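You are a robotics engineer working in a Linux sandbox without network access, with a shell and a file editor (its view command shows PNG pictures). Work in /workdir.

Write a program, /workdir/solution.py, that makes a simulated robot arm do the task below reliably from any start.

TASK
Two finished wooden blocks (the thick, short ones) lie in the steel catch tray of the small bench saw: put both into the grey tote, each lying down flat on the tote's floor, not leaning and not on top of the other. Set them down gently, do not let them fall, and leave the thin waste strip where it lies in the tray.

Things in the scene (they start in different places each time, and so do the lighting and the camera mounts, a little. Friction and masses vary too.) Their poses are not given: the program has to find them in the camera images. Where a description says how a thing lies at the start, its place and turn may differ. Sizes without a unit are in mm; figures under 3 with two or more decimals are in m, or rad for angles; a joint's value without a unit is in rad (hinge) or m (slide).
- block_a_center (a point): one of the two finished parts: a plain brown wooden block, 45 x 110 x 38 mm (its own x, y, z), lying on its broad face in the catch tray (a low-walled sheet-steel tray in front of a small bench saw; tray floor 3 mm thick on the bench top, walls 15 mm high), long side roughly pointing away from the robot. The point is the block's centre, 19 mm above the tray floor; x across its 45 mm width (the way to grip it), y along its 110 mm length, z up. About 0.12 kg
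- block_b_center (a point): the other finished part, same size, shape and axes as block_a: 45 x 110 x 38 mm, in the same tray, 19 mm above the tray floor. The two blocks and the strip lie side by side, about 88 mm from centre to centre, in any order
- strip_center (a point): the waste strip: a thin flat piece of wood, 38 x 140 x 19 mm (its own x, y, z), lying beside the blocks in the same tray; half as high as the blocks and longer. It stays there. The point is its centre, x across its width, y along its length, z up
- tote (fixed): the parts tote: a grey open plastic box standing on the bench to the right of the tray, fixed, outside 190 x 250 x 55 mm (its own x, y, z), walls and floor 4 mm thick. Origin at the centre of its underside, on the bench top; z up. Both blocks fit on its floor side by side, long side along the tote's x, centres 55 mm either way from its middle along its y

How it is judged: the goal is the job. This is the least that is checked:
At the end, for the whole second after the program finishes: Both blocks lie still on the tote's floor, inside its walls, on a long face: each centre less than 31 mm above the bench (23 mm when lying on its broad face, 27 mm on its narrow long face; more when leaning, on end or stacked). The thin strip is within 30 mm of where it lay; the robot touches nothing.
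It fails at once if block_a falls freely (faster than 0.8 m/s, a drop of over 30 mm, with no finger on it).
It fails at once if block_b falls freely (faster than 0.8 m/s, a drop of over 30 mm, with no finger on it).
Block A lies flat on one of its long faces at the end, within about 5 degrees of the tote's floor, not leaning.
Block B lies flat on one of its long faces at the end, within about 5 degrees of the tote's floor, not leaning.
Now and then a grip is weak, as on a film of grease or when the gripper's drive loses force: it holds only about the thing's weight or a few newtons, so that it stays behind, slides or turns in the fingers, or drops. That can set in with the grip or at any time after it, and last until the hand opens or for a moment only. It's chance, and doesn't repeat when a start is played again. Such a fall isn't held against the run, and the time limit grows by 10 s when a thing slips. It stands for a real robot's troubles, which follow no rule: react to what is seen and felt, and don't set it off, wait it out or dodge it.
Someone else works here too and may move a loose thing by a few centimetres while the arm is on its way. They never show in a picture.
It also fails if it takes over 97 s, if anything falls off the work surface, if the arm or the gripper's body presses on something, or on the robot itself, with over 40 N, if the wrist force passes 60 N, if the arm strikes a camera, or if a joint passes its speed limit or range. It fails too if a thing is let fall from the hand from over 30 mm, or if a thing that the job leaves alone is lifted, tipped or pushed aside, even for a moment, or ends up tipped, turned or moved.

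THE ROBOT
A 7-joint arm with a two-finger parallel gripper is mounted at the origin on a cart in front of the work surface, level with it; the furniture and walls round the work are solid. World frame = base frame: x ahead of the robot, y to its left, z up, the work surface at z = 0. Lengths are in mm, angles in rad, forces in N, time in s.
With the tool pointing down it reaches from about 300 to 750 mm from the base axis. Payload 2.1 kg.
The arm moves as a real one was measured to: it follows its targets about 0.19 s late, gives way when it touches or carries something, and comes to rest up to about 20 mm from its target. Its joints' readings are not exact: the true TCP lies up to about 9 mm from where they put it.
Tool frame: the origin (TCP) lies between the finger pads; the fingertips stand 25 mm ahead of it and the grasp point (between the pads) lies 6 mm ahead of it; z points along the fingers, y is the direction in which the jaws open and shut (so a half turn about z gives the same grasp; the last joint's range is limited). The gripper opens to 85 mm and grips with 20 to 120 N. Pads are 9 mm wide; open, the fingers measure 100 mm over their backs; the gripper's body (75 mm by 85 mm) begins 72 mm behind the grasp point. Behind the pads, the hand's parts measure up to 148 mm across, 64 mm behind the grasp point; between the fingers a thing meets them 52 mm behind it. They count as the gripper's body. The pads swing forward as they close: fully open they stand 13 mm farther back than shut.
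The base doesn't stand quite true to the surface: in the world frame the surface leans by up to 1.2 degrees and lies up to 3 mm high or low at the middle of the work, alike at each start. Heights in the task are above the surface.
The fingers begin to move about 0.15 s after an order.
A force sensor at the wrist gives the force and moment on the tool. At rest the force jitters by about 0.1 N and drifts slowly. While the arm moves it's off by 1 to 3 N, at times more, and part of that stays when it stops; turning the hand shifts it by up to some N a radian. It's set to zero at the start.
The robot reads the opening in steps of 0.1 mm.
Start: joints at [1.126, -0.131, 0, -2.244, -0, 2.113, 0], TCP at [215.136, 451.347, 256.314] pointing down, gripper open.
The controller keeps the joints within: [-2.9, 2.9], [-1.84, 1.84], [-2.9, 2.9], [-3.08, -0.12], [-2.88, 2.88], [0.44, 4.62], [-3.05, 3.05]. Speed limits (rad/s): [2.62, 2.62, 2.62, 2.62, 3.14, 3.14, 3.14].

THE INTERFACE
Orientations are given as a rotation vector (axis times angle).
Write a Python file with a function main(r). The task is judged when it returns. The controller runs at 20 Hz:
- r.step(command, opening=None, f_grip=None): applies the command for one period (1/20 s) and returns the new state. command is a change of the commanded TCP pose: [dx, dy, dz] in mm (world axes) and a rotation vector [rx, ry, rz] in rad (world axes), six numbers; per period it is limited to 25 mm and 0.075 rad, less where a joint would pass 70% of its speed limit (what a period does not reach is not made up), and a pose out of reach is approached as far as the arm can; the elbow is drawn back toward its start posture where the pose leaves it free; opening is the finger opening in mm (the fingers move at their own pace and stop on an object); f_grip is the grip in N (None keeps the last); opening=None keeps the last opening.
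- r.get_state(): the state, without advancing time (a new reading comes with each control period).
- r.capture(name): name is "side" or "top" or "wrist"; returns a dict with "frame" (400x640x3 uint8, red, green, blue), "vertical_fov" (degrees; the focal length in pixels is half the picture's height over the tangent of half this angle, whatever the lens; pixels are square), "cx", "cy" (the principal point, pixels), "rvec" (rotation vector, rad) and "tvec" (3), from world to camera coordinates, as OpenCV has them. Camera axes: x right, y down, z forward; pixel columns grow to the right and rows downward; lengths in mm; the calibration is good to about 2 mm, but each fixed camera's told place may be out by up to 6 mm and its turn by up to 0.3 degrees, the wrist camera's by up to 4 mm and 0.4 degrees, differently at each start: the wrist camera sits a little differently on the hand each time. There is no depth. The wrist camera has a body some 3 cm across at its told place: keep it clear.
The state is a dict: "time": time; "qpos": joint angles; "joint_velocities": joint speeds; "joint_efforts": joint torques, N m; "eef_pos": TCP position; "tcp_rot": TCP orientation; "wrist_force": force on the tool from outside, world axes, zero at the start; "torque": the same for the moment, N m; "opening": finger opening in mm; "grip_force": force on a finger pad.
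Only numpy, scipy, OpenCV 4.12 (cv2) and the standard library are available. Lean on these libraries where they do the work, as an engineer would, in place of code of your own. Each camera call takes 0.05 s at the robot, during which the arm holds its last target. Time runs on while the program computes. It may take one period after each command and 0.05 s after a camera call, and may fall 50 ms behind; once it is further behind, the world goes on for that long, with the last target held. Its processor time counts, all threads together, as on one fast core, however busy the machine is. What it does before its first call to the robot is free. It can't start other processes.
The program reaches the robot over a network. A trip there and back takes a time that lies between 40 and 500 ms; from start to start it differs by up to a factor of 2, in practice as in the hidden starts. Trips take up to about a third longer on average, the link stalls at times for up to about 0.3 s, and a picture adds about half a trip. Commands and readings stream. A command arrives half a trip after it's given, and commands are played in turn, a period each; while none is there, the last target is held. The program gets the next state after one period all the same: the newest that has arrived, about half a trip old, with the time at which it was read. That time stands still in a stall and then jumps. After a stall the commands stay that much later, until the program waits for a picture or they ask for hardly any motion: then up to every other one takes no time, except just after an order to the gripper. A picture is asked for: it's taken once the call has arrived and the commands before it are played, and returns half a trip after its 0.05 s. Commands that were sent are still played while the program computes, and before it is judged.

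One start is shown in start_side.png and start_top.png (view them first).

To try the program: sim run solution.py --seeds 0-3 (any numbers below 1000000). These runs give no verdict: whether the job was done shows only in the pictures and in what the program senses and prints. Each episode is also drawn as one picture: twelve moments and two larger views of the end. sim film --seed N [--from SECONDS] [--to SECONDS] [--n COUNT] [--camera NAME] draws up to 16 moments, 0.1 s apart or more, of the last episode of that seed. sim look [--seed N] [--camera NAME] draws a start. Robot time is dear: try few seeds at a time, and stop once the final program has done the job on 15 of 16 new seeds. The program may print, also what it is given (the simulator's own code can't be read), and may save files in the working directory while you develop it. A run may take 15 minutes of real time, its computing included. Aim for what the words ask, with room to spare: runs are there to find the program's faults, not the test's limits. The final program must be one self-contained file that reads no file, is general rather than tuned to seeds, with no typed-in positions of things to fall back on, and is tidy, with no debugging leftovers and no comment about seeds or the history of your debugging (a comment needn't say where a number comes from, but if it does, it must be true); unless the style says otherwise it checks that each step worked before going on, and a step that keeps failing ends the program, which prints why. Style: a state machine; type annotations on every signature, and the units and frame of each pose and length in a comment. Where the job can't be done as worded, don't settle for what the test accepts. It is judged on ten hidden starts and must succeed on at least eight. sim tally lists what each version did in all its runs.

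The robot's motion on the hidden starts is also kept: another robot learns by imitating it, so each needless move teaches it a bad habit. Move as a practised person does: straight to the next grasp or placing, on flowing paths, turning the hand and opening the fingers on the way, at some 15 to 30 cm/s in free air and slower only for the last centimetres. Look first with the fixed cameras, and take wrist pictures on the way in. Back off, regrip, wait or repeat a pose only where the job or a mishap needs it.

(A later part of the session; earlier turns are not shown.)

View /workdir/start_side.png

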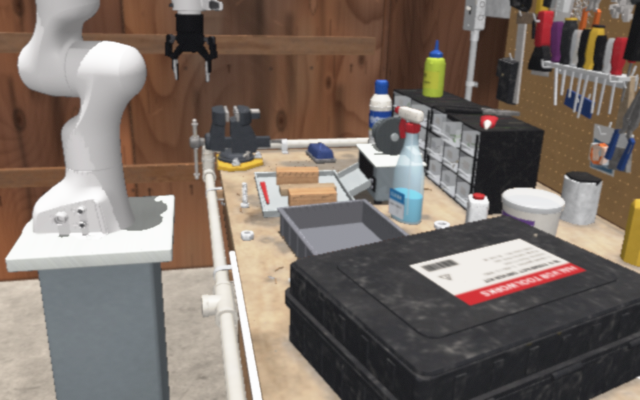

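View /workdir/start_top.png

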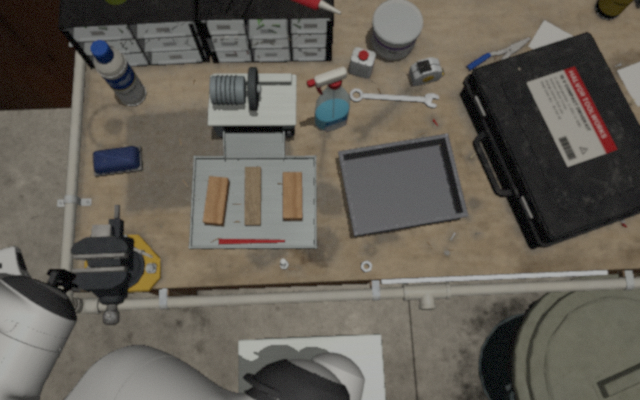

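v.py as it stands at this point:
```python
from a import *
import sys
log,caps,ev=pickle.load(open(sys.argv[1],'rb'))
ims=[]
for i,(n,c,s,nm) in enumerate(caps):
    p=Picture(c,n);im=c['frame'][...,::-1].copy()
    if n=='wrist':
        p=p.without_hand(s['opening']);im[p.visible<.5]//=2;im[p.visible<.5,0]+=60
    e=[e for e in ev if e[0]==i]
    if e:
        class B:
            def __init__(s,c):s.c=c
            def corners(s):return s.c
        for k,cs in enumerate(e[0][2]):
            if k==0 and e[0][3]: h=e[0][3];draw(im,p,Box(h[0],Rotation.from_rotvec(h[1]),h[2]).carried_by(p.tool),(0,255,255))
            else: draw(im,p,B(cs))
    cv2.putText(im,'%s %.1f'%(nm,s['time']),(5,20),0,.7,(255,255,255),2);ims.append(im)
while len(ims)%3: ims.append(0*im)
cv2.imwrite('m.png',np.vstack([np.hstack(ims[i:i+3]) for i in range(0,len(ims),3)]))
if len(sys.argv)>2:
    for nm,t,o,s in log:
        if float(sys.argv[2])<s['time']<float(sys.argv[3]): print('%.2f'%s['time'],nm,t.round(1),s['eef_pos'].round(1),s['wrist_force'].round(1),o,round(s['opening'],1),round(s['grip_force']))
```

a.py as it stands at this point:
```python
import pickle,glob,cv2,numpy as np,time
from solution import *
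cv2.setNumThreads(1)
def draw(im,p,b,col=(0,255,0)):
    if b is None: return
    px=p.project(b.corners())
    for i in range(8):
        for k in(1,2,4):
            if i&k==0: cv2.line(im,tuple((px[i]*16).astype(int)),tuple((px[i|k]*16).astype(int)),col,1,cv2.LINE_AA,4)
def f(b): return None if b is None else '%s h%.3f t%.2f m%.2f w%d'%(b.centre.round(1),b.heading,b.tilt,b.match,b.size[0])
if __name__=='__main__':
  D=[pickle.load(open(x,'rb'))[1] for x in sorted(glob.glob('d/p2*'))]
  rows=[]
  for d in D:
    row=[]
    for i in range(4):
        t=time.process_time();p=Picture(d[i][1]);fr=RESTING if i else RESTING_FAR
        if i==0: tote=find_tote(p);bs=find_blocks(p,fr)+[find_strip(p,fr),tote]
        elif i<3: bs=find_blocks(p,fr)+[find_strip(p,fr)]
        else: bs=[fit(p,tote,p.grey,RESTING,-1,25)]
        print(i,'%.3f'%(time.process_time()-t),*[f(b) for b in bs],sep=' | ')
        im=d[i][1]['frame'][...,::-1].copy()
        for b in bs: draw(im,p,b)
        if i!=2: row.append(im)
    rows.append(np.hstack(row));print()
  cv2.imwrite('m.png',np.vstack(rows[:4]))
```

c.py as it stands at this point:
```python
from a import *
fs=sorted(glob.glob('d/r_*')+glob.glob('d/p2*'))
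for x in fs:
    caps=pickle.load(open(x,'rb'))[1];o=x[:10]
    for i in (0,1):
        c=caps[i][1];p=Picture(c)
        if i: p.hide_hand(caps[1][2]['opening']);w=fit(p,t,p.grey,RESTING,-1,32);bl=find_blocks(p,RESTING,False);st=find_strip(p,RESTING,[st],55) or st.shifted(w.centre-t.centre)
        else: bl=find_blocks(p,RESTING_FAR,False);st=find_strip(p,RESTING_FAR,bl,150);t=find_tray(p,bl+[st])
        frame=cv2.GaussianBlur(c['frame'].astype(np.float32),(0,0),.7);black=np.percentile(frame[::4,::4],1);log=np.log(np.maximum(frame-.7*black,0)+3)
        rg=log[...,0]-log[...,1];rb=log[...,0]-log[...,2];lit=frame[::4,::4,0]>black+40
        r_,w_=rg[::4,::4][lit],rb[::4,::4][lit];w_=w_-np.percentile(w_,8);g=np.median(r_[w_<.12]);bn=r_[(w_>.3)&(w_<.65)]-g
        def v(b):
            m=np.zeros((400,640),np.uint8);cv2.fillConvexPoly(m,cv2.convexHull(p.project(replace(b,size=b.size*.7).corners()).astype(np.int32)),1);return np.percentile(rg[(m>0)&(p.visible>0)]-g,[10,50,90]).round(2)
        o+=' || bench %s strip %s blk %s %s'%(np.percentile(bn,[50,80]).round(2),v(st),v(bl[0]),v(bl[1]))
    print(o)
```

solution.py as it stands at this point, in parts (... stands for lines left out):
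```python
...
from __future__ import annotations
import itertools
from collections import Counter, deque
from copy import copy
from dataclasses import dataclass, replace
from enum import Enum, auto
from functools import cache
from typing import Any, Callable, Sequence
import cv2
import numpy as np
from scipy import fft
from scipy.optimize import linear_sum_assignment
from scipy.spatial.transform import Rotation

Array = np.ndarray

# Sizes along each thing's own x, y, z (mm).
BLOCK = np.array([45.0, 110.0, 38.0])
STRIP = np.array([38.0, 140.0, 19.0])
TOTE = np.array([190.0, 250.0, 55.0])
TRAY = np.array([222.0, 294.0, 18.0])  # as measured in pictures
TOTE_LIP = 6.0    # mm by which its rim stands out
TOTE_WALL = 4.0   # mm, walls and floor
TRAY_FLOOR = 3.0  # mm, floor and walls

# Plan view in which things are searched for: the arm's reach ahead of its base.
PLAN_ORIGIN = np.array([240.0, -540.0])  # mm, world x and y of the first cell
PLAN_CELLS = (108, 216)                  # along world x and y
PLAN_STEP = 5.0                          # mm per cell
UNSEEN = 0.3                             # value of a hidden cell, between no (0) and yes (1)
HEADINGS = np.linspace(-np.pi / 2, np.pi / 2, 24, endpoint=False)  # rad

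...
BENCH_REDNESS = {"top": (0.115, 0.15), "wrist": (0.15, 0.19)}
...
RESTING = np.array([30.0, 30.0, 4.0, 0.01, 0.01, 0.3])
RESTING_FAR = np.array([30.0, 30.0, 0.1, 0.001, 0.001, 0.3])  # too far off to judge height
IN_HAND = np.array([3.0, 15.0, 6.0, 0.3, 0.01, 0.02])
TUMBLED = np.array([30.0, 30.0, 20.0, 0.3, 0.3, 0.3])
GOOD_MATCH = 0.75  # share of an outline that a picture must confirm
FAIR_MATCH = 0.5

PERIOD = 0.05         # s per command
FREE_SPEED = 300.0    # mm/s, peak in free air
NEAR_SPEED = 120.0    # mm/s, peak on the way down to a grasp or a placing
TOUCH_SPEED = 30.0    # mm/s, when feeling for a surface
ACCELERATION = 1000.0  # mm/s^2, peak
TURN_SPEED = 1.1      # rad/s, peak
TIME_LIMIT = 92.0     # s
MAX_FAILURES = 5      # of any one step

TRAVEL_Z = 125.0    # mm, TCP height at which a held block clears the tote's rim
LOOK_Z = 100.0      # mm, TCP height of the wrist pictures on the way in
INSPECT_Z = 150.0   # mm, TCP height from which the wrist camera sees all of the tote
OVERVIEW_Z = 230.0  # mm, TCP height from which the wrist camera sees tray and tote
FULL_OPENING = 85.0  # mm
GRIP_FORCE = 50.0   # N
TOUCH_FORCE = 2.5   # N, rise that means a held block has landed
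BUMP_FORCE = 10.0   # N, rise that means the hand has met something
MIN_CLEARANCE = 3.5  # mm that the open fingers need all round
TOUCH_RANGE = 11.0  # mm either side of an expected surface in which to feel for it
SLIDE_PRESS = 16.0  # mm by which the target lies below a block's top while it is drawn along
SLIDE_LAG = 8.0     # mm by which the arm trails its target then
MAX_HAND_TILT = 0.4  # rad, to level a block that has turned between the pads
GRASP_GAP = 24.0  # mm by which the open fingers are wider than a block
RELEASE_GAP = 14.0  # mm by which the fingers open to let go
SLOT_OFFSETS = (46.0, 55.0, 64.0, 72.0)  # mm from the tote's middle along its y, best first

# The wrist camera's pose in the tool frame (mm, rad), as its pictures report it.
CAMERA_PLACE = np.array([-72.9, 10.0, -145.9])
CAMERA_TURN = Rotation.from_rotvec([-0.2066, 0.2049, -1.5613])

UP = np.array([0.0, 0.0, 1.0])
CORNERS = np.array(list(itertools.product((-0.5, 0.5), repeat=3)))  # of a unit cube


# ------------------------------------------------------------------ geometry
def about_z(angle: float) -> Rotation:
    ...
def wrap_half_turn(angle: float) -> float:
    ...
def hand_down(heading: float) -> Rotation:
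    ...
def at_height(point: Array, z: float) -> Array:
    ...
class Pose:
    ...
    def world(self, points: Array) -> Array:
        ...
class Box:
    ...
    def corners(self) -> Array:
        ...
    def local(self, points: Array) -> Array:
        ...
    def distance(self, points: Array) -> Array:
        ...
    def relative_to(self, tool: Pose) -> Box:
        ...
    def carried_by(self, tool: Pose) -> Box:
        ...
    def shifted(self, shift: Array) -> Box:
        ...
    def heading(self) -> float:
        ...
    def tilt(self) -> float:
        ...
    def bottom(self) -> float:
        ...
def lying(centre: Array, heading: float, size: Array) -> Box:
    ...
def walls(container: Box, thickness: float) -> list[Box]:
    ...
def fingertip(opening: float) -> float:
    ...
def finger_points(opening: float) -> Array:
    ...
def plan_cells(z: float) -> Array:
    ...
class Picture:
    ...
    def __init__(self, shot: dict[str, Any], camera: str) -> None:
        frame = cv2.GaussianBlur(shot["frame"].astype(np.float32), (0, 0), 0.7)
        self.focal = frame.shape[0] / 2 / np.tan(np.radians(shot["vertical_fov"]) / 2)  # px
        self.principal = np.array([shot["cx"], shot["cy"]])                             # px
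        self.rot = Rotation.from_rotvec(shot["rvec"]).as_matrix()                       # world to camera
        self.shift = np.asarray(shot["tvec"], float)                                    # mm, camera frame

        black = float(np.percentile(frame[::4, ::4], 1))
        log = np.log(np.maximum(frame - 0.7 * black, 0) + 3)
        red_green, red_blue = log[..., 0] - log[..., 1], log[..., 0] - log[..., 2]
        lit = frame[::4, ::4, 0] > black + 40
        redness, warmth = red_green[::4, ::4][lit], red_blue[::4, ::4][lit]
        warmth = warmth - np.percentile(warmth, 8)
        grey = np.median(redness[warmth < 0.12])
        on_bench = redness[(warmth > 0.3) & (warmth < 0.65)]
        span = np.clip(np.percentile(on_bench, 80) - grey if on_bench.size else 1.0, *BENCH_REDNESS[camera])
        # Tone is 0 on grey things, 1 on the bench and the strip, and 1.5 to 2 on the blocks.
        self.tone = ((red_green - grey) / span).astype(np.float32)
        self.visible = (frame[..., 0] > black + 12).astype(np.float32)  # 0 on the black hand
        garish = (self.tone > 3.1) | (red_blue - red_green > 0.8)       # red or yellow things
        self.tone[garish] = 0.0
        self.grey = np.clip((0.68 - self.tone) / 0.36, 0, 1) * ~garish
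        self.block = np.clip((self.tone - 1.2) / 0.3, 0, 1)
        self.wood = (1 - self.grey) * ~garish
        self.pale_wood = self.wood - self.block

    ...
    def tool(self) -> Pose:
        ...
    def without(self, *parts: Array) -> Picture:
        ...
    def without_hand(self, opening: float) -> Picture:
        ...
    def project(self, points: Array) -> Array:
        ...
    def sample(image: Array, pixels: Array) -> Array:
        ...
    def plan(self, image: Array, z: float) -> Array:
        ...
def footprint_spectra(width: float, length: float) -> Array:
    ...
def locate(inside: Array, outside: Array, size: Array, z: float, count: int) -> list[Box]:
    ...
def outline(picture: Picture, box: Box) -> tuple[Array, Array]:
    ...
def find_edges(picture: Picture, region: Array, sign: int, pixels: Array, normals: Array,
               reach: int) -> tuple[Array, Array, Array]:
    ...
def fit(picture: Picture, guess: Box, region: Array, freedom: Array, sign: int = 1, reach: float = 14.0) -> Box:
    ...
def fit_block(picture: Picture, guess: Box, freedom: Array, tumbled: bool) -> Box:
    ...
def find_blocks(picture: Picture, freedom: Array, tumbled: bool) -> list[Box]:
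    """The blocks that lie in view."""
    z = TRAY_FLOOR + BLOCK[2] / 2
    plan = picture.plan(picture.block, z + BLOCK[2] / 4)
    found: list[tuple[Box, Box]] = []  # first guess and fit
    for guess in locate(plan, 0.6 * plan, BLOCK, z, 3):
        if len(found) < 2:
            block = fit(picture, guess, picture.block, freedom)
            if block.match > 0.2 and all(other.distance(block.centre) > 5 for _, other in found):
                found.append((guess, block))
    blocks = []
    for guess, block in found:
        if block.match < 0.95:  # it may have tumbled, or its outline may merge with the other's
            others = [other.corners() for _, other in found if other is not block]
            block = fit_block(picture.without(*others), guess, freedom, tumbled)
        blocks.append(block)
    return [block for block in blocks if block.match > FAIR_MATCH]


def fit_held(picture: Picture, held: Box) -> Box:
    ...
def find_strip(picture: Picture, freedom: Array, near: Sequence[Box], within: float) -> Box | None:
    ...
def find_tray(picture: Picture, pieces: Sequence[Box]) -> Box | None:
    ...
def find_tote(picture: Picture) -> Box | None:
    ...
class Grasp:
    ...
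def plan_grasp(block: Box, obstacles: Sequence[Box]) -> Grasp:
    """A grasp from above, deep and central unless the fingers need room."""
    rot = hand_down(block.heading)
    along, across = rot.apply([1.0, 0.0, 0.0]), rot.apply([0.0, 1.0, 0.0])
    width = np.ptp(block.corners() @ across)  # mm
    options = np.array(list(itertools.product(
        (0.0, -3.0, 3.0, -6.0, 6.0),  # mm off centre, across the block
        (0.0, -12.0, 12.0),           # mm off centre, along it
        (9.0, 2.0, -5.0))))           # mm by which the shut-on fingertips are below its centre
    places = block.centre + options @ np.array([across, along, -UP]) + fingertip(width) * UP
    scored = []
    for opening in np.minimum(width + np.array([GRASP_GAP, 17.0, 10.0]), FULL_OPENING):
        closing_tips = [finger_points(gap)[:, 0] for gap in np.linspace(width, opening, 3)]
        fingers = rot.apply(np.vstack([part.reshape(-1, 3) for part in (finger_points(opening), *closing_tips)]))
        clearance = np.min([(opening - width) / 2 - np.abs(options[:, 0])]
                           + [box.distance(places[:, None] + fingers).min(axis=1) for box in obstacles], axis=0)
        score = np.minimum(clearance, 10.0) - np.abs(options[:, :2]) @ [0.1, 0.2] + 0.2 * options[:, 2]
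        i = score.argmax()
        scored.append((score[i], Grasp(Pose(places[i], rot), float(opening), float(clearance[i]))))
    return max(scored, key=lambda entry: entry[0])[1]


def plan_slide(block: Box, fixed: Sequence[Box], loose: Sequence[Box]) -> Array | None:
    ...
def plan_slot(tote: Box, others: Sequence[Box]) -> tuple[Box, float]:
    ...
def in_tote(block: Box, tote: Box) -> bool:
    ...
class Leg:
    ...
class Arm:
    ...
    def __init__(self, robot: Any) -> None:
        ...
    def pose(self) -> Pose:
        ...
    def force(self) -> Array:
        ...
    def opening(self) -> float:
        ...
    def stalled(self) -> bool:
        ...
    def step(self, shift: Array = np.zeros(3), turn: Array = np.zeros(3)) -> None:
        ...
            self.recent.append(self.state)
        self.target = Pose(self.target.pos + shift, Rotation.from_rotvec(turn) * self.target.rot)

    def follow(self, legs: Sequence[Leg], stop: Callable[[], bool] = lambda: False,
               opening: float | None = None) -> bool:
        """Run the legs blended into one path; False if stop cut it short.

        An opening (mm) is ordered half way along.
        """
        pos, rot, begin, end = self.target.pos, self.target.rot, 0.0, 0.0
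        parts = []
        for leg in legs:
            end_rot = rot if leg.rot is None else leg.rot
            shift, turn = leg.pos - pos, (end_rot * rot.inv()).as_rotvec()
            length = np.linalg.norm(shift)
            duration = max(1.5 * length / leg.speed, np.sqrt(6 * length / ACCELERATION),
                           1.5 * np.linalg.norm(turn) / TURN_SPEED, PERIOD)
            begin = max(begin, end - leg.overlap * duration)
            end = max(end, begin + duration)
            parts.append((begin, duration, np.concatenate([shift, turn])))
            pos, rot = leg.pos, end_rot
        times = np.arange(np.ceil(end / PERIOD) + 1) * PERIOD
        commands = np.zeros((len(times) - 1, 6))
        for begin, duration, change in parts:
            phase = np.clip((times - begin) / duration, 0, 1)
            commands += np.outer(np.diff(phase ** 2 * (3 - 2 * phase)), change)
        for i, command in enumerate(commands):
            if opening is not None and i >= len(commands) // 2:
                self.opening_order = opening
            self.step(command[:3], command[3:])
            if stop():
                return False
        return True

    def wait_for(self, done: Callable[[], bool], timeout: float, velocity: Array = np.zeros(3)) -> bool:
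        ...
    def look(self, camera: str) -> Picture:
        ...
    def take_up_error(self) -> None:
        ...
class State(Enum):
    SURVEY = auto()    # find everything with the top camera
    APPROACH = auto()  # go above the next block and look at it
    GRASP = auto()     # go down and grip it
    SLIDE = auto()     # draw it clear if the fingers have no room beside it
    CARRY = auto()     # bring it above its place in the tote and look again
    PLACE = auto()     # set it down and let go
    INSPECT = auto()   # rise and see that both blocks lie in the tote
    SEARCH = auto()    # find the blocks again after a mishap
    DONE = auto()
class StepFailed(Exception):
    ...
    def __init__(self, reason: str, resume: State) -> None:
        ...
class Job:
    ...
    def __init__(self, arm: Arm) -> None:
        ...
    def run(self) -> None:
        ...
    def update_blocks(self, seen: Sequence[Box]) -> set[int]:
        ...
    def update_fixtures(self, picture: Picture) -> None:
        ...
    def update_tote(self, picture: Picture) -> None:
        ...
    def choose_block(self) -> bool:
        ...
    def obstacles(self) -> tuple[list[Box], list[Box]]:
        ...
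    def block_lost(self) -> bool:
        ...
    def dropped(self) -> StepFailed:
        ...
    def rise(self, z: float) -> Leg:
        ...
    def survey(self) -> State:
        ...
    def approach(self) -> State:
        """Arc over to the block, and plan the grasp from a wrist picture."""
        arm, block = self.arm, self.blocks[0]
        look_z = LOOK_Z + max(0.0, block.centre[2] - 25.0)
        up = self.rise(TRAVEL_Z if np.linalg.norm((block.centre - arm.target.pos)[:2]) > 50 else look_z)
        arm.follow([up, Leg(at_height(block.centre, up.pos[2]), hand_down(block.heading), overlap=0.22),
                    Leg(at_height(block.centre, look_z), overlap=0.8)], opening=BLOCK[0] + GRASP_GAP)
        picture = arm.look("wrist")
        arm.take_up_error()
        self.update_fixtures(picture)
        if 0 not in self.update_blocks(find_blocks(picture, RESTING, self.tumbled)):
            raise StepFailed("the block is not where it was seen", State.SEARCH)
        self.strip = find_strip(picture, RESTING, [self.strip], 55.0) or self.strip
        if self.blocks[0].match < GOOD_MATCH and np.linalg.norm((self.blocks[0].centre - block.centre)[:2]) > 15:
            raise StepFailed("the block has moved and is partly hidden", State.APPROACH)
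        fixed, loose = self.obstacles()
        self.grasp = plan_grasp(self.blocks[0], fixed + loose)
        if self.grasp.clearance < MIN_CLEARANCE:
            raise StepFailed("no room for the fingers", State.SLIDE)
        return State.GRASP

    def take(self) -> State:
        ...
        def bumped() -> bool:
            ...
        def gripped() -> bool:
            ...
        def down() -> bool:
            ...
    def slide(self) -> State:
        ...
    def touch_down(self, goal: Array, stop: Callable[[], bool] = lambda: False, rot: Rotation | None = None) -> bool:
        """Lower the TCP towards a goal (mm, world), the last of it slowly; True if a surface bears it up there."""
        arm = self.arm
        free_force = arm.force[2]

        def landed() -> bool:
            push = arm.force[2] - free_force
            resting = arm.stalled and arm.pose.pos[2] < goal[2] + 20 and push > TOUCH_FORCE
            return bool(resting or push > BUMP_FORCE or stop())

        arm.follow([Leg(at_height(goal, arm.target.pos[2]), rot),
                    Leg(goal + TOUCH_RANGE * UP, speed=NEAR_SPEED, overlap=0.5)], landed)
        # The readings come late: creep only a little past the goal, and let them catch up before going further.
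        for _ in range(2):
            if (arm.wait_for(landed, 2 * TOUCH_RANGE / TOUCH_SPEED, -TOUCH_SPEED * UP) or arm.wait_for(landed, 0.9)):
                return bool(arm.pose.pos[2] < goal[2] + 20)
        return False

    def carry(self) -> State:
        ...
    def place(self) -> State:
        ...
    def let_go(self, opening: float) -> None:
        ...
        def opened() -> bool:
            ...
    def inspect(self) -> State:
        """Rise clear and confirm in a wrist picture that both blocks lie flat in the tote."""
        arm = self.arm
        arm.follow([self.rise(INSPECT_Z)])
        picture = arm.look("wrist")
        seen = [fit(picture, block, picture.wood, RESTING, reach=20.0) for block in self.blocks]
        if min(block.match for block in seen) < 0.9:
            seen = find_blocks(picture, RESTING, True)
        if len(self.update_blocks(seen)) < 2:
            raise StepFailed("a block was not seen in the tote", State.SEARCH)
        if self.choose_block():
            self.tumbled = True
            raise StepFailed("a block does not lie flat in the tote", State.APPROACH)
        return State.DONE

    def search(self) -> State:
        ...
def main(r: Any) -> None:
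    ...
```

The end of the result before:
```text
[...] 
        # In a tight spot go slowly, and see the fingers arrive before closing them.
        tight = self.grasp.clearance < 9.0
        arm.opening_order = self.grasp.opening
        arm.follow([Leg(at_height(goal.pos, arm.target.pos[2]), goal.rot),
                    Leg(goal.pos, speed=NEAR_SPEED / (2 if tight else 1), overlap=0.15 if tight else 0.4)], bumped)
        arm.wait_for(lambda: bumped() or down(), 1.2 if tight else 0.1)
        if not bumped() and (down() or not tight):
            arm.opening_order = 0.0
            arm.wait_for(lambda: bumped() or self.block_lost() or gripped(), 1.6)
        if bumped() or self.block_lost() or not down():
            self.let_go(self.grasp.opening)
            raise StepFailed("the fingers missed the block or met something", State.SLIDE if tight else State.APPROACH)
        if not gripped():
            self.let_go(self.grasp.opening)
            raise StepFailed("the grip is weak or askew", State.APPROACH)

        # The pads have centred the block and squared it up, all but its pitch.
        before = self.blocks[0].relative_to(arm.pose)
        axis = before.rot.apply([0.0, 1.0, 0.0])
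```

```bash
cd /workdir; python3 v.py d/r_2.25_19800.pkl; cp m.png m2.png; python3 v.py d/r_24.39_19973.pkl; python3 -c "
import cv2,numpy as np
cv2.imwrite('m.png',np.vstack([cv2.imread('m2.png')[400:],cv2.imread('m.png')[400:1200]]))"
cat > c.py <<'E'
from a import *
log,caps,ev=pickle.load(open('d/r_2.25_19800.pkl','rb'))
o=[]
for n,c,s,nm in caps[-3:]:
    p=Picture(c,n).without_hand(s['opening']);print([f(b) for b in find_blocks(p,RESTING,True)], np.percentile(c['frame'],[1,50,99]))
    o.append(cv2.applyColorMap(np.clip((p.tone+.5)*255/3.5,0,255).astype(np.uint8),cv2.COLORMAP_TURBO)*p.visible[...,None].astype(np.uint8))
cv2.imwrite('m.png',np.vstack([cv2.imread('m.png'),np.hstack(o)]))
E
python3 c.py
```

View /workdir/m.png

```text
[] [ 12.  77. 249.]
['[ 454.3 -307.1   23.9] h0.003 t0.00 m0.51 w45'] [  9.  77. 249.]
['[ 454.3 -307.9   23.6] h0.003 t0.00 m0.73 w45', '[ 448.6 -228.1   23.3] h-0.245 t0.00 m0.53 w45'] [  9.  79. 249.]
```

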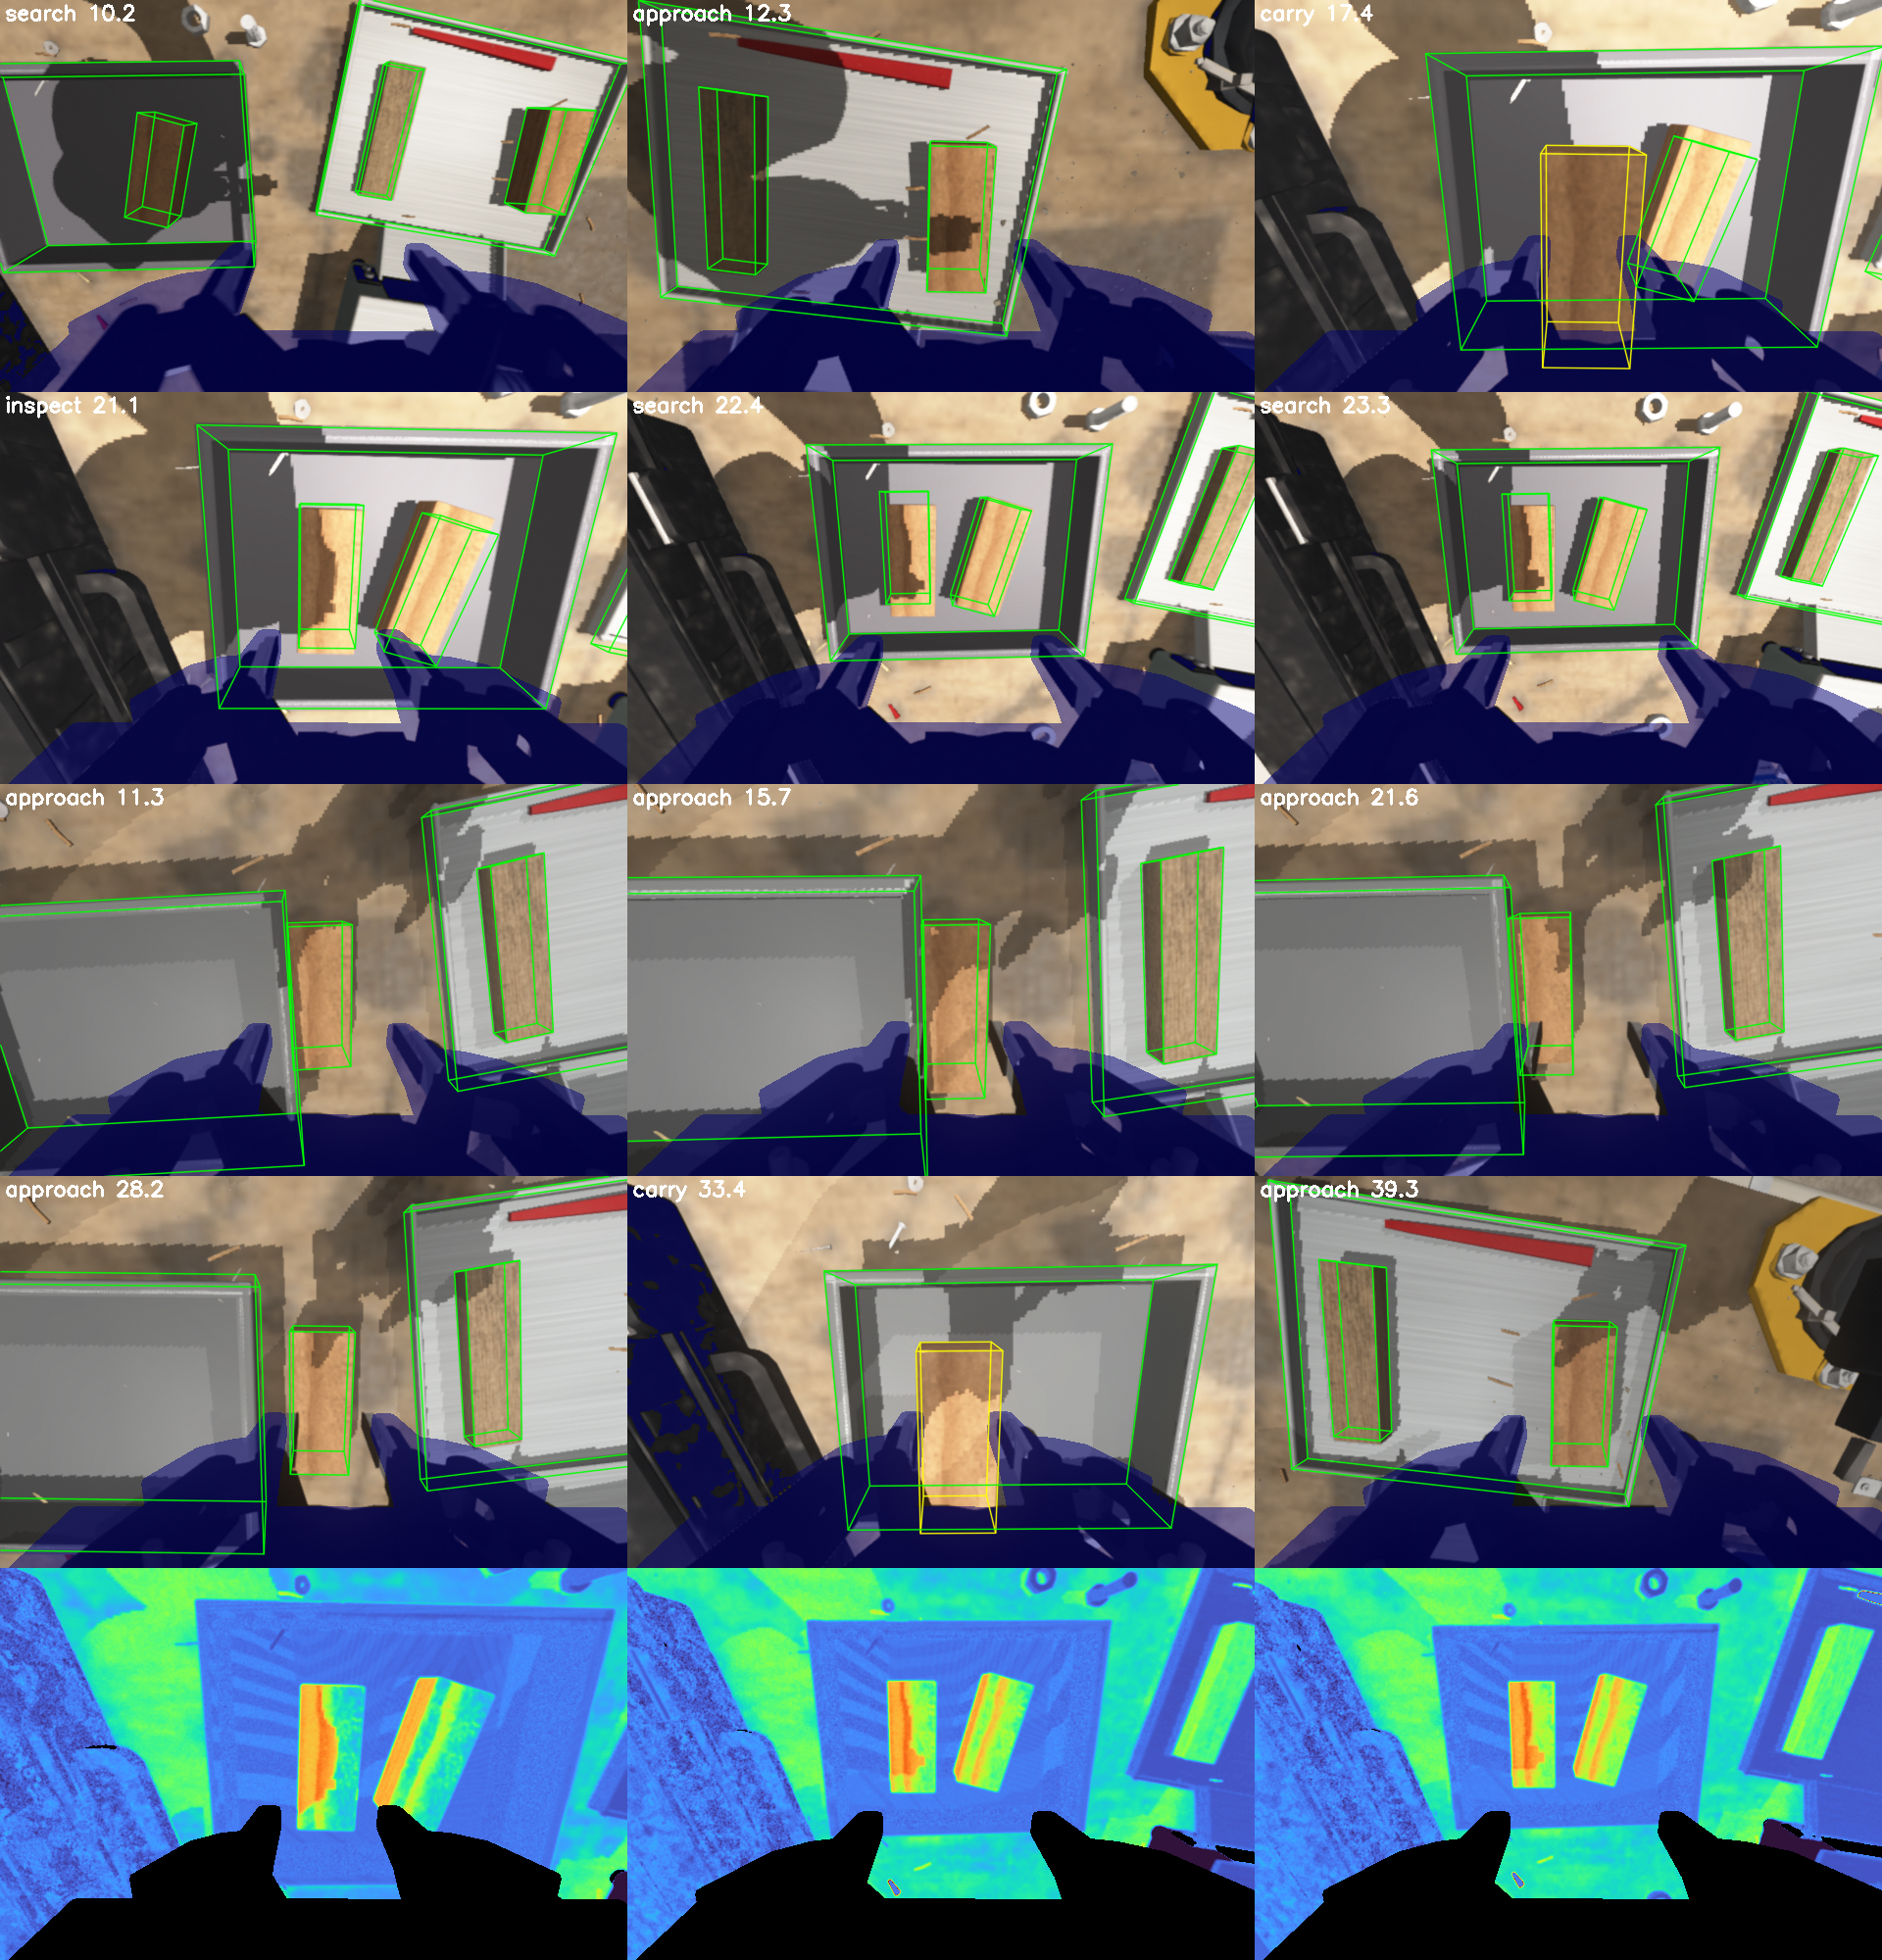

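```bash
cd /workdir; cat > c.py <<'E'
from a import *
A={'blk':[],'strip':[],'bench':[]}
for x in sorted(glob.glob('d/r_*')):
    log,caps,ev=pickle.load(open(x,'rb'))
    for i,nm,cs,h in ev:
        if nm not in('approach','inspect'): continue
        n,c,s,_=caps[i];p=Picture(c,n).without_hand(s['opening'])
        fr=cv2.GaussianBlur(c['frame'].astype(np.float32),(0,0),.7);black=np.percentile(fr[::4,::4],1);log=np.log(np.maximum(fr-.7*black,0)+3)
        rg=log[...,0]-log[...,1];gb=log[...,1]-log[...,2];g=(p.grey>.99)&(fr[...,0]>60)&(fr[...,0]<230)
        d=np.dstack([fr[...,0],fr[...,1],rg-np.median(rg[g]),gb-np.median(gb[g])])
        def m(c,k=.7):
            c=c.mean(0)+k*(c-c.mean(0));z=np.zeros((400,640),np.uint8);cv2.fillConvexPoly(z,cv2.convexHull(p.project(c).astype(np.int32)),1);return (z>0)&(p.visible>0)
        A['blk'].append(d[m(cs[0])]);
        if nm=='approach':A['strip'].append(d[m(cs[3],.5)&(d[...,3]>.15)])
        A['bench'].append(d[(d[...,3]>.12)&(p.visible>0)&~m(cs[0],2)&~m(cs[1],2)&~m(cs[3],2)][::10])
for k,v in A.items():
    v=np.vstack(v);print(k)
    for lo in range(40,240,20):
        w=v[(v[:,1]>=lo)&(v[:,1]<lo+20)]
        if len(w)>50: print(' G',lo,len(w),'R',np.percentile(w[:,0],[10,50,90]).round(),'rg',np.percentile(w[:,2],[10,50,90]).round(2),'gb',np.percentile(w[:,3],[10,50,90]).round(2))
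E
python3 c.py
```

```text
blk
 G 40 92242 R [66. 76. 84.] rg [0.3  0.33 0.37] gb [0.35 0.4  0.43]
 G 60 137828 R [ 88.  99. 109.] rg [0.3  0.33 0.37] gb [0.35 0.41 0.44]
 G 80 65749 R [114. 124. 138.] rg [0.3  0.32 0.35] gb [0.38 0.41 0.45]
 G 100 65664 R [143. 155. 166.] rg [0.28 0.31 0.35] gb [0.38 0.42 0.46]
 G 120 65151 R [168. 178. 189.] rg [0.27 0.3  0.33] gb [0.36 0.4  0.44]
 G 140 49160 R [192. 201. 212.] rg [0.26 0.29 0.31] gb [0.37 0.38 0.42]
 G 160 34730 R [214. 225. 231.] rg [0.23 0.26 0.3 ] gb [0.35 0.39 0.43]
 G 180 26330 R [232. 237. 241.] rg [0.17 0.21 0.24] gb [0.34 0.38 0.4 ]
 G 200 8562 R [242. 246. 249.] rg [0.12 0.16 0.2 ] gb [0.35 0.37 0.38]
 G 220 1183 R [249. 251. 252.] rg [0.08 0.09 0.11] gb [0.33 0.35 0.36]
strip
 G 40 12334 R [57. 66. 73.] rg [0.17 0.19 0.2 ] gb [0.23 0.26 0.29]
 G 60 20972 R [76. 88. 98.] rg [0.17 0.19 0.21] gb [0.25 0.29 0.31]
 G 80 25345 R [101. 110. 121.] rg [0.17 0.18 0.2 ] gb [0.26 0.29 0.32]
 G 100 35873 R [126. 137. 146.] rg [0.16 0.18 0.21] gb [0.26 0.29 0.33]
 G 120 55053 R [149. 159. 168.] rg [0.16 0.18 0.2 ] gb [0.25 0.27 0.3 ]
 G 140 55565 R [172. 182. 191.] rg [0.16 0.17 0.2 ] gb [0.24 0.27 0.3 ]
 G 160 30658 R [193. 201. 208.] rg [0.15 0.17 0.19] gb [0.26 0.27 0.29]
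 G 180 4766 R [211. 213. 219.] rg [0.15 0.16 0.17] gb [0.25 0.26 0.27]
bench
 G 40 42895 R [53. 64. 71.] rg [0.11 0.16 0.2 ] gb [0.16 0.22 0.27]
 G 60 68282 R [72. 84. 94.] rg [0.1  0.15 0.2 ] gb [0.16 0.22 0.28]
 G 80 72939 R [ 96. 106. 116.] rg [0.1  0.15 0.19] gb [0.16 0.23 0.29]
 G 100 101805 R [120. 129. 140.] rg [0.09 0.13 0.18] gb [0.14 0.2  0.29]
 G 120 125196 R [142. 154. 165.] rg [0.1  0.14 0.18] gb [0.16 0.23 0.28]
 G 140 124359 R [166. 176. 187.] rg [0.11 0.14 0.18] gb [0.18 0.24 0.28]
 G 160 73512 R [187. 196. 207.] rg [0.1  0.14 0.17] gb [0.18 0.23 0.27]
 G 180 46328 R [208. 218. 227.] rg [0.09 0.12 0.16] gb [0.18 0.23 0.26]
 G 200 26968 R [228. 233. 238.] rg [0.07 0.1  0.13] gb [0.19 0.23 0.25]
 G 220 7550 R [239. 243. 246.] rg [0.04 0.06 0.08] gb [0.18 0.2  0.23]
```

```bash
cd /workdir; python3 - <<'E'
s=open('solution.py').read()
def rep(a,b):
    global s
    assert a in s,a
    s=s.replace(a,b)
def cut(a,b,new):
    global s
    i=s.index(a);j=s.index(b,i);s=s[:i]+new+s[j:]
cut('        red_green, red_blue =','        self.tone[garish]','''        redness, yellowness = log[..., 0] - log[..., 1], log[..., 1] - log[..., 2]
        lit = (frame[..., 0] > black + 40) & (np.arange(frame.shape[1]) % 16 == 0)  # a sample of the pixels
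        warmth = redness[lit] + yellowness[lit]
        warmth -= np.percentile(warmth, 8)
        redness -= np.median(redness[lit][warmth < 0.12])
        yellowness -= np.median(yellowness[lit][warmth < 0.12])
        # Where red is overexposed, the yellowness of wood stands in for its redness.
        redness += np.clip((frame[..., 0] - 205) / 35, 0, 1) * (0.72 * yellowness - redness)
        on_bench = redness[lit][(warmth > 0.3) & (warmth < 0.65)]
        bench = np.clip(np.percentile(on_bench, 80) if on_bench.size else 1.0, *BENCH_REDNESS[camera])
        # Tone is 0 on grey things, 1 on the bench and the strip, and 1.5 to 2 on the blocks.
        self.tone = (redness / bench).astype(np.float32)
        self.visible = (frame[..., 0] > black + 12).astype(np.float32)  # 0 where too dark to tell
        garish = (self.tone > 3.1) | (yellowness > 0.75)                # red or yellow things
''')
rep('''        up = self.rise(TRAVEL_Z if np.linalg.norm((block.centre - arm.target.pos)[:2]) > 50 else look_z)
''','''        up = self.rise(look_z + TRAVEL_Z - LOOK_Z)
''')
rep('An opening (mm) is ordered half way along.','An opening (mm) is ordered as the first leg ends.')
rep('''        for i, command in enumerate(commands):
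            if opening is not None and i >= len(commands) // 2:
''','''        for now, command in zip(times, commands):
            if opening is not None and now >= 0.7 * parts[0][1]:
''')
cut('# Sizes along each','# Plan view','''# Sizes along each thing's own x, y, z (mm).
BLOCK = np.array([45.0, 110.0, 38.0])
STRIP = np.array([38.0, 140.0, 19.0])
TOTE = np.array([190.0, 250.0, 55.0])
TRAY = np.array([222.0, 294.0, 18.0])  # outline as measured in pictures
TOTE_LIP = 6.0    # mm by which the tote's rim stands out
TOTE_WALL = 4.0   # mm, thickness of its walls and floor
TRAY_SHEET = 3.0  # mm, thickness of the tray's walls and floor

''')
s=s.replace('TRAY_FLOOR','TRAY_SHEET')
cut('PERIOD = ',"# The wrist camera's pose",'''PERIOD = 0.05          # s per command
FREE_SPEED = 300.0     # mm/s, peak in free air
NEAR_SPEED = 120.0     # mm/s, peak on the way down to a grasp or a placing
TOUCH_SPEED = 30.0     # mm/s, when feeling for a surface
ACCELERATION = 1000.0  # mm/s^2, peak
TURN_SPEED = 1.1       # rad/s, peak
TIME_LIMIT = 90.0      # s, after which no step is begun
MAX_FAILURES = 5       # of any one step

# Heights of the TCP (mm, world).
LOOK_Z = 100.0      # for the wrist pictures on the way in
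TRAVEL_Z = 125.0    # a held block clears the tote's rim
INSPECT_Z = 150.0   # the wrist camera sees all of the tote
OVERVIEW_Z = 230.0  # the wrist camera sees tray and tote

FULL_OPENING = 85.0  # mm
GRASP_GAP = 24.0     # mm by which the open fingers are wider than a block
RELEASE_GAP = 14.0   # mm by which they open to let go
MIN_CLEARANCE = 3.5  # mm that the open fingers need all round
GRIP_FORCE = 50.0    # N
TOUCH_FORCE = 2.5    # N, rise that means a surface bears the hand or its block
BUMP_FORCE = 10.0    # N, rise that means the hand has run into something
TOUCH_RANGE = 11.0   # mm either side of an expected surface in which to feel for it
SLIDE_PRESS = 16.0   # mm by which the target lies below a block's top while it is drawn along
SLIDE_LAG = 8.0      # mm by which the arm trails its target then
MAX_HAND_TILT = 0.4  # rad, to level a block that has turned between the pads
SLOT_OFFSETS = (46.0, 55.0, 64.0, 72.0)  # mm from the tote's middle along its y, best first

''')
rep('mm by which the shut-on fingertips are below its centre','mm by which the gripping fingertips are below its centre')
rep('''            if (arm.wait_for(landed, 2 * TOUCH_RANGE / TOUCH_SPEED, -TOUCH_SPEED * UP) or arm.wait_for(landed, 0.9)):''','''            if arm.wait_for(landed, 2 * TOUCH_RANGE / TOUCH_SPEED, -TOUCH_SPEED * UP) or arm.wait_for(landed, 0.9):''')
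rep('''        if len(self.update_blocks(seen)) < 2:
            raise StepFailed("a block was not seen in the tote", State.SEARCH)''','''        if len(self.update_blocks(seen)) < 2:
            self.tumbled = True
            raise StepFailed("a block was not seen in the tote", State.SEARCH)''')
open('solution.py','w').write(s)
E
cat > c.py <<'E'
from a import *
for x in sorted(glob.glob('d/r_*')+glob.glob('d/p2*')):
    caps=pickle.load(open(x,'rb'))[1];o=x[2:12]
    p=Picture(caps[0][1],'top');bl=find_blocks(p,RESTING_FAR,False);st=find_strip(p,RESTING_FAR,bl,150)
    o+=' top '+' '.join('%.2f'%k.match for k in bl+[st,find_tray(p,bl+[st]),find_tote(p)])
    for c in caps[1:]:
        if len(c)>3 and c[3]!='carry':
            q=Picture(c[1],'wrist').without_hand(c[2]['opening']);b=find_blocks(q,RESTING,True)
            o+=' |'+c[3][0]+' '+' '.join('%.2f%s%s%s'%(k.match,'n'*int(k.size[0]<40),'T'*int(k.tilt>.09),'!!STRIP'*int(st.distance(k.centre)<8)) for k in b)
    print(o)
E
OMP_NUM_THREADS=1 python3 c.py; sed -n '/The pads have centred/,$p' solution.py
```

```text
p2_-10.72. top 0.81 0.97 1.00 0.85 1.00
p2_-10.84. top 0.97 0.88 1.00 0.85 1.00
p2_-2.71.p top 1.00 1.00 1.00 0.86 1.00
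p2_-6.91.p top 1.00 1.00 1.00 0.85 1.00
p2_-9.17.p top 1.00 1.00 1.00 0.86 0.98
p2_26.31.p top 1.00 1.00 1.00 0.86 1.00
p2_30.84.p top 1.00 1.00 1.00 0.85 1.00
p2_8.89.pk top 1.00 1.00 1.00 0.86 1.00
r_-1.60_19 top 1.00 0.84 1.00 0.85 0.99 |a 1.00 1.00 |a 1.00 |i 0.99 1.00
r_-12.30_1 top 1.00 1.00 1.00 0.85 1.00 |a 1.00 1.00 |s 0.97n 1.00 |a 1.00n |a 0.97n |a 1.00 |i 1.00 1.00
r_-18.25_1 top 1.00 1.00 1.00 0.85 0.87 |a 1.00 0.92 |a 1.00 |i 1.00 1.00
r_-24.67_1 top 1.00 1.00 1.00 0.86 0.97 |a 1.00 1.00 |s 1.00 1.00 |a 1.00 0.91 |a 1.00 |i 1.00 1.00
r_-24.67_1 top 1.00 1.00 1.00 0.86 0.97 |a 1.00 1.00 |s 1.00 1.00 |a 1.00 0.85 |a 1.00 |i 1.00 1.00
r_-39.26_1 top 1.00 1.00 1.00 0.85 1.00 |a 1.00 0.96 |a 1.00 |i 1.00 1.00
r_-39.26_1 top 1.00 1.00 1.00 0.85 1.00 |a 1.00 0.96 |a 1.00 |i 1.00 1.00
r_-4.34_18 top 1.00 1.00 1.00 0.86 0.96 |a 1.00 1.00 |s 1.00n 0.95 |a 1.00 |i 0.96n 0.98
r_-44.46_1 top 0.91 0.97 1.00 0.85 1.00 |a 1.00 1.00 |a 1.00 |i 1.00 1.00
r_-46.46_1 top 1.00 1.00 1.00 0.85 1.00 |a 1.00 1.00 |a 1.00 |s 1.00 1.00
r_-7.98_18 top 1.00 1.00 1.00 0.85 0.99 |a 1.00 1.00 |a 1.00 |a 1.00 |a 1.00 |i 1.00 1.00
r_-8.31_18 top 1.00 1.00 1.00 0.85 1.00 |a 1.00 1.00 |a 1.00 |i 1.00 1.00
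r_-9.79_18 top 1.00 1.00 1.00 0.85 1.00 |a 1.00 1.00 |a 1.00 |i 0.79 0.91n
r_12.98_19 top 1.00 1.00 1.00 0.85 1.00 |a 1.00 1.00 |a 1.00 |s 1.00 1.00 |a 1.00 |i 1.00 1.00
r_13.78_19 top 1.00 1.00 1.00 0.85 0.96 |a 1.00 0.94 |a 1.00 |s 1.00 1.00
r_16.22_18 top 1.00 1.00 1.00 0.85 0.99 |a 1.00 1.00 |a 1.00 |a 1.00 |i 1.00 0.92
r_2.25_198 top 1.00 1.00 1.00 0.86 1.00 |a 1.00 1.00 |s 1.00 1.00 |a 1.00 |i 0.95 0.81 |s 1.00 1.00 |s 1.00 1.00
r_2.32_186 top 0.78 0.81 1.00 0.85 1.00 |a 1.00 0.93 |a 1.00 |i 1.00 0.96n
r_23.43_18 top 1.00 1.00 1.00 0.84 0.99 |a 1.00 1.00 |s 1.00n 1.00 |a 1.00 |i 1.00 1.00n
r_24.39_19 top 1.00 1.00 1.00 0.85 1.00 |a 1.00 1.00 |s 1.00 1.00 |a 0.86 |a 0.79n |a 0.82n |a 0.83 |a 1.00 |i 1.00 0.98
r_26.73_18 top 1.00 1.00 1.00 0.85 1.00 |a 1.00 1.00 |a 0.99 |i 1.00 1.00
r_27.92_18 top 1.00 1.00 1.00 0.85 1.00 |a 1.00 0.97 |s 1.00 0.97n |a 1.00 |a 1.00 |a 1.00 |a 1.00
r_27.92_19 top 1.00 1.00 1.00 0.85 1.00 |a 1.00 0.97 |s 1.00 1.00n |a 0.94 |a 1.00 |a 1.00 |i 1.00 0.79
r_28.89_18 top 1.00 1.00 1.00 0.86 0.99 |a 1.00 1.00 |a 1.00 |i 1.00 1.00
r_34.85_19 top 1.00 1.00 1.00 0.86 1.00 |a 1.00 0.93 |a 1.00 |i 1.00 1.00
r_39.29_19 top 0.94 1.00 1.00 0.86 1.00 |a 1.00 1.00 |s 1.00n 1.00 |a 1.00n |a 0.92n |a 1.00 |i 1.00 0.90n
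r_5.47_186 top 1.00 1.00 1.00 0.85 1.00 |a 1.00 1.00 |a 1.00 |i 1.00 1.00
r_5.66_189 top 1.00 1.00 1.00 0.85 1.00 |a 1.00 0.99n |s 1.00 1.00 |a 0.93 |s 1.00 1.00 |a 0.93 |s 1.00 1.00 |a 0.93 |s 1.00 1.00 |a 0.93
r_5.66_193 top 1.00 1.00 1.00 0.85 1.00 |a 1.00 1.00n |s 1.00n 1.00 |a 1.00n |a 1.00 |i 1.00 1.00n
r_7.82_189 top 1.00 1.00 1.00 0.85 1.00 |a 1.00 0.98 |s 0.94n 0.99 |a 1.00 |i 0.89 0.51
r_9.77_199 top 1.00 0.84 1.00 0.85 1.00 |a 1.00 1.00 |a 1.00 |s 1.00 0.58 |a 0.95 1.00 |a 0.99 1.00 |a 0.96 0.98n |i 1.00 0.98
        # The pads have centred the block and squared it up, all but its pitch.
        before = self.blocks[0].relative_to(arm.pose)
        axis = before.rot.apply([0.0, 1.0, 0.0])
        pitch = Rotation.from_rotvec([0.0, -np.arctan(axis[2] / axis[0]), 0.0])
        size = BLOCK if arm.opening > BLOCK[2] + 2 else BLOCK[::-1]
        self.held = Box(before.centre * [1, 0, 1], pitch * hand_down(0.0).inv() * about_z(-np.pi / 2), size)
        return State.CARRY

    def slide(self) -> State:
        """Press the shut fingers on the block's top and draw it away from what hems it in."""
        arm, block = self.arm, self.blocks[0]
        shift = plan_slide(block, *self.obstacles())
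        if shift is None:
            raise StepFailed("the block cannot be drawn clear", State.SEARCH)
        top = block.centre + UP * (block.size[2] / 2 / np.cos(block.tilt) + fingertip(0.0))  # mm, TCP on touching
        arm.follow([self.rise(top[2] + 25)])
        arm.opening_order = 0.0
        arm.follow([Leg(at_height(top, arm.target.pos[2]), hand_down(block.heading))])
        if not arm.wait_for(lambda: arm.opening < 20, 1.5) or not self.touch_down(top):
            raise StepFailed("the block's top was not felt", State.APPROACH)
        arm.follow([Leg(at_height(arm.target.pos, arm.pose.pos[2] - SLIDE_PRESS))])
        arm.follow([Leg(arm.target.pos + shift * (1 + SLIDE_LAG / np.linalg.norm(shift)), speed=NEAR_SPEED / 2)])
        self.blocks[0], self.tumbled = block.shifted(shift), True
        return State.APPROACH

    def touch_down(self, goal: Array, stop: Callable[[], bool] = lambda: False, rot: Rotation | None = None) -> bool:
        """Lower the TCP towards a goal (mm, world), the last of it slowly; True if a surface bears it up there."""
        arm = self.arm
        free_force = arm.force[2]

        def landed() -> bool:
            push = arm.force[2] - free_force
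            resting = arm.stalled and arm.pose.pos[2] < goal[2] + 20 and push > TOUCH_FORCE
            return bool(resting or push > BUMP_FORCE or stop())

        arm.follow([Leg(at_height(goal, arm.target.pos[2]), rot),
                    Leg(goal + TOUCH_RANGE * UP, speed=NEAR_SPEED, overlap=0.5)], landed)
        # The readings come late: creep only a little past the goal, and let them catch up before going further.
        for _ in range(2):
            if arm.wait_for(landed, 2 * TOUCH_RANGE / TOUCH_SPEED, -TOUCH_SPEED * UP) or arm.wait_for(landed, 0.9):
                return bool(arm.pose.pos[2] < goal[2] + 20)
        return False

    def carry(self) -> State:
        """Arc over the rim to the free place, and see the tote and how the block sits in the hand."""
        arm = self.arm
        slot, _ = plan_slot(self.tote, self.blocks[1:])
        hang = max(0.0, arm.pose.pos[2] - self.held.carried_by(arm.pose).bottom - 36.0)  # mm more than usual
        up = self.rise(TRAVEL_Z + hang)
        arrived = arm.follow([up, Leg(at_height(slot.centre, up.pos[2]), hand_down(slot.heading), overlap=0.22),
                              Leg(at_height(slot.centre, LOOK_Z + hang), overlap=0.6)], self.block_lost)
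        if arrived:
            picture = arm.look("wrist")
            arm.take_up_error()
        if self.block_lost():
            raise self.dropped()
        self.update_tote(picture)
        self.held = fit_held(picture, self.held)
        if in_tote(self.blocks[1], self.tote):
            rest = picture.without(self.held.carried_by(picture.tool).corners())
            other = fit(rest, self.blocks[1], rest.wood, RESTING, reach=20.0)
            for seen in [other] if other.match > GOOD_MATCH else find_blocks(rest, RESTING, self.tumbled):
                if seen.match > GOOD_MATCH and in_tote(seen, self.tote):
                    self.blocks[1] = seen
        return State.PLACE

    def place(self) -> State:
        """Lower the block, level, until the floor takes its weight, then open."""
        arm = self.arm
        slot, _ = plan_slot(self.tote, self.blocks[1:])
        axis = self.held.rot.apply([0.0, 1.0, 0.0])
        pitch = np.arctan(axis[2] / axis[0])  # rad by which the block has turned between the pads
        rot = hand_down(slot.heading) * Rotation.from_rotvec([0.0, np.clip(pitch, -MAX_HAND_TILT, MAX_HAND_TILT), 0.0])
        at_origin = self.held.carried_by(Pose(np.zeros(3), rot))
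        goal = at_height(slot.centre - at_origin.centre, slot.bottom - at_origin.bottom)
        touched = self.touch_down(goal, self.block_lost, rot)
        if self.block_lost():
            raise self.dropped()
        if not touched:
            raise StepFailed("the floor was not felt where it should be", State.CARRY)
        self.let_go(self.held.size[0] + RELEASE_GAP)
        self.blocks[0] = replace(slot, size=self.held.size)
        return State.APPROACH if self.choose_block() else State.INSPECT

    def let_go(self, opening: float) -> None:
        """Open the fingers to an opening (mm), stop pressing down and begin to draw the hand up."""
        arm, shut = self.arm, self.arm.opening

        def opened() -> bool:
            return arm.opening > min(shut + 1.5, opening - 2)

        arm.opening_order = opening
        arm.follow([self.rise(arm.pose.pos[2])])
        if not (arm.wait_for(opened, 0.5, 40.0 * UP) or arm.wait_for(opened, 1.5)):
            raise StepFailed("the fingers did not open", State.SEARCH)

    def inspect(self) -> State:
        """Rise clear and confirm in a wrist picture that both blocks lie flat in the tote."""
        arm = self.arm
        arm.follow([self.rise(INSPECT_Z)])
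        picture = arm.look("wrist")
        seen = [fit(picture, block, picture.wood, RESTING, reach=20.0) for block in self.blocks]
        if min(block.match for block in seen) < 0.9:
            seen = find_blocks(picture, RESTING, True)
        if len(self.update_blocks(seen)) < 2:
            self.tumbled = True
            raise StepFailed("a block was not seen in the tote", State.SEARCH)
        if self.choose_block():
            self.tumbled = True
            raise StepFailed("a block does not lie flat in the tote", State.APPROACH)
        return State.DONE

    def search(self) -> State:
        """Look down on tray and tote together and find both blocks again."""
        arm = self.arm
        views = [(self.blocks[0].centre + self.blocks[1].centre) / 2, self.tote.centre, self.tray.centre]
        view = at_height(views[self.failures[State.SEARCH] % len(views)], OVERVIEW_Z)
        arm.follow([self.rise(TRAVEL_Z), Leg(view, hand_down(0.0), overlap=0.3)], opening=FULL_OPENING)
        picture = arm.look("wrist")
        self.update_fixtures(picture)
        seen = self.update_blocks(find_blocks(picture, RESTING, self.tumbled))
        missing = [block for i, block in enumerate(self.blocks) if i not in seen]
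        if 0 in seen and self.choose_block():
            return State.APPROACH
        if missing:
            self.blocks.sort(key=lambda block: block is not missing[0])
            raise StepFailed("a block was not found", State.SEARCH)
        return State.DONE


def main(r: Any) -> None:
    """Do the job with the robot r."""
    cv2.setNumThreads(1)
    Job(Arm(r)).run()
```

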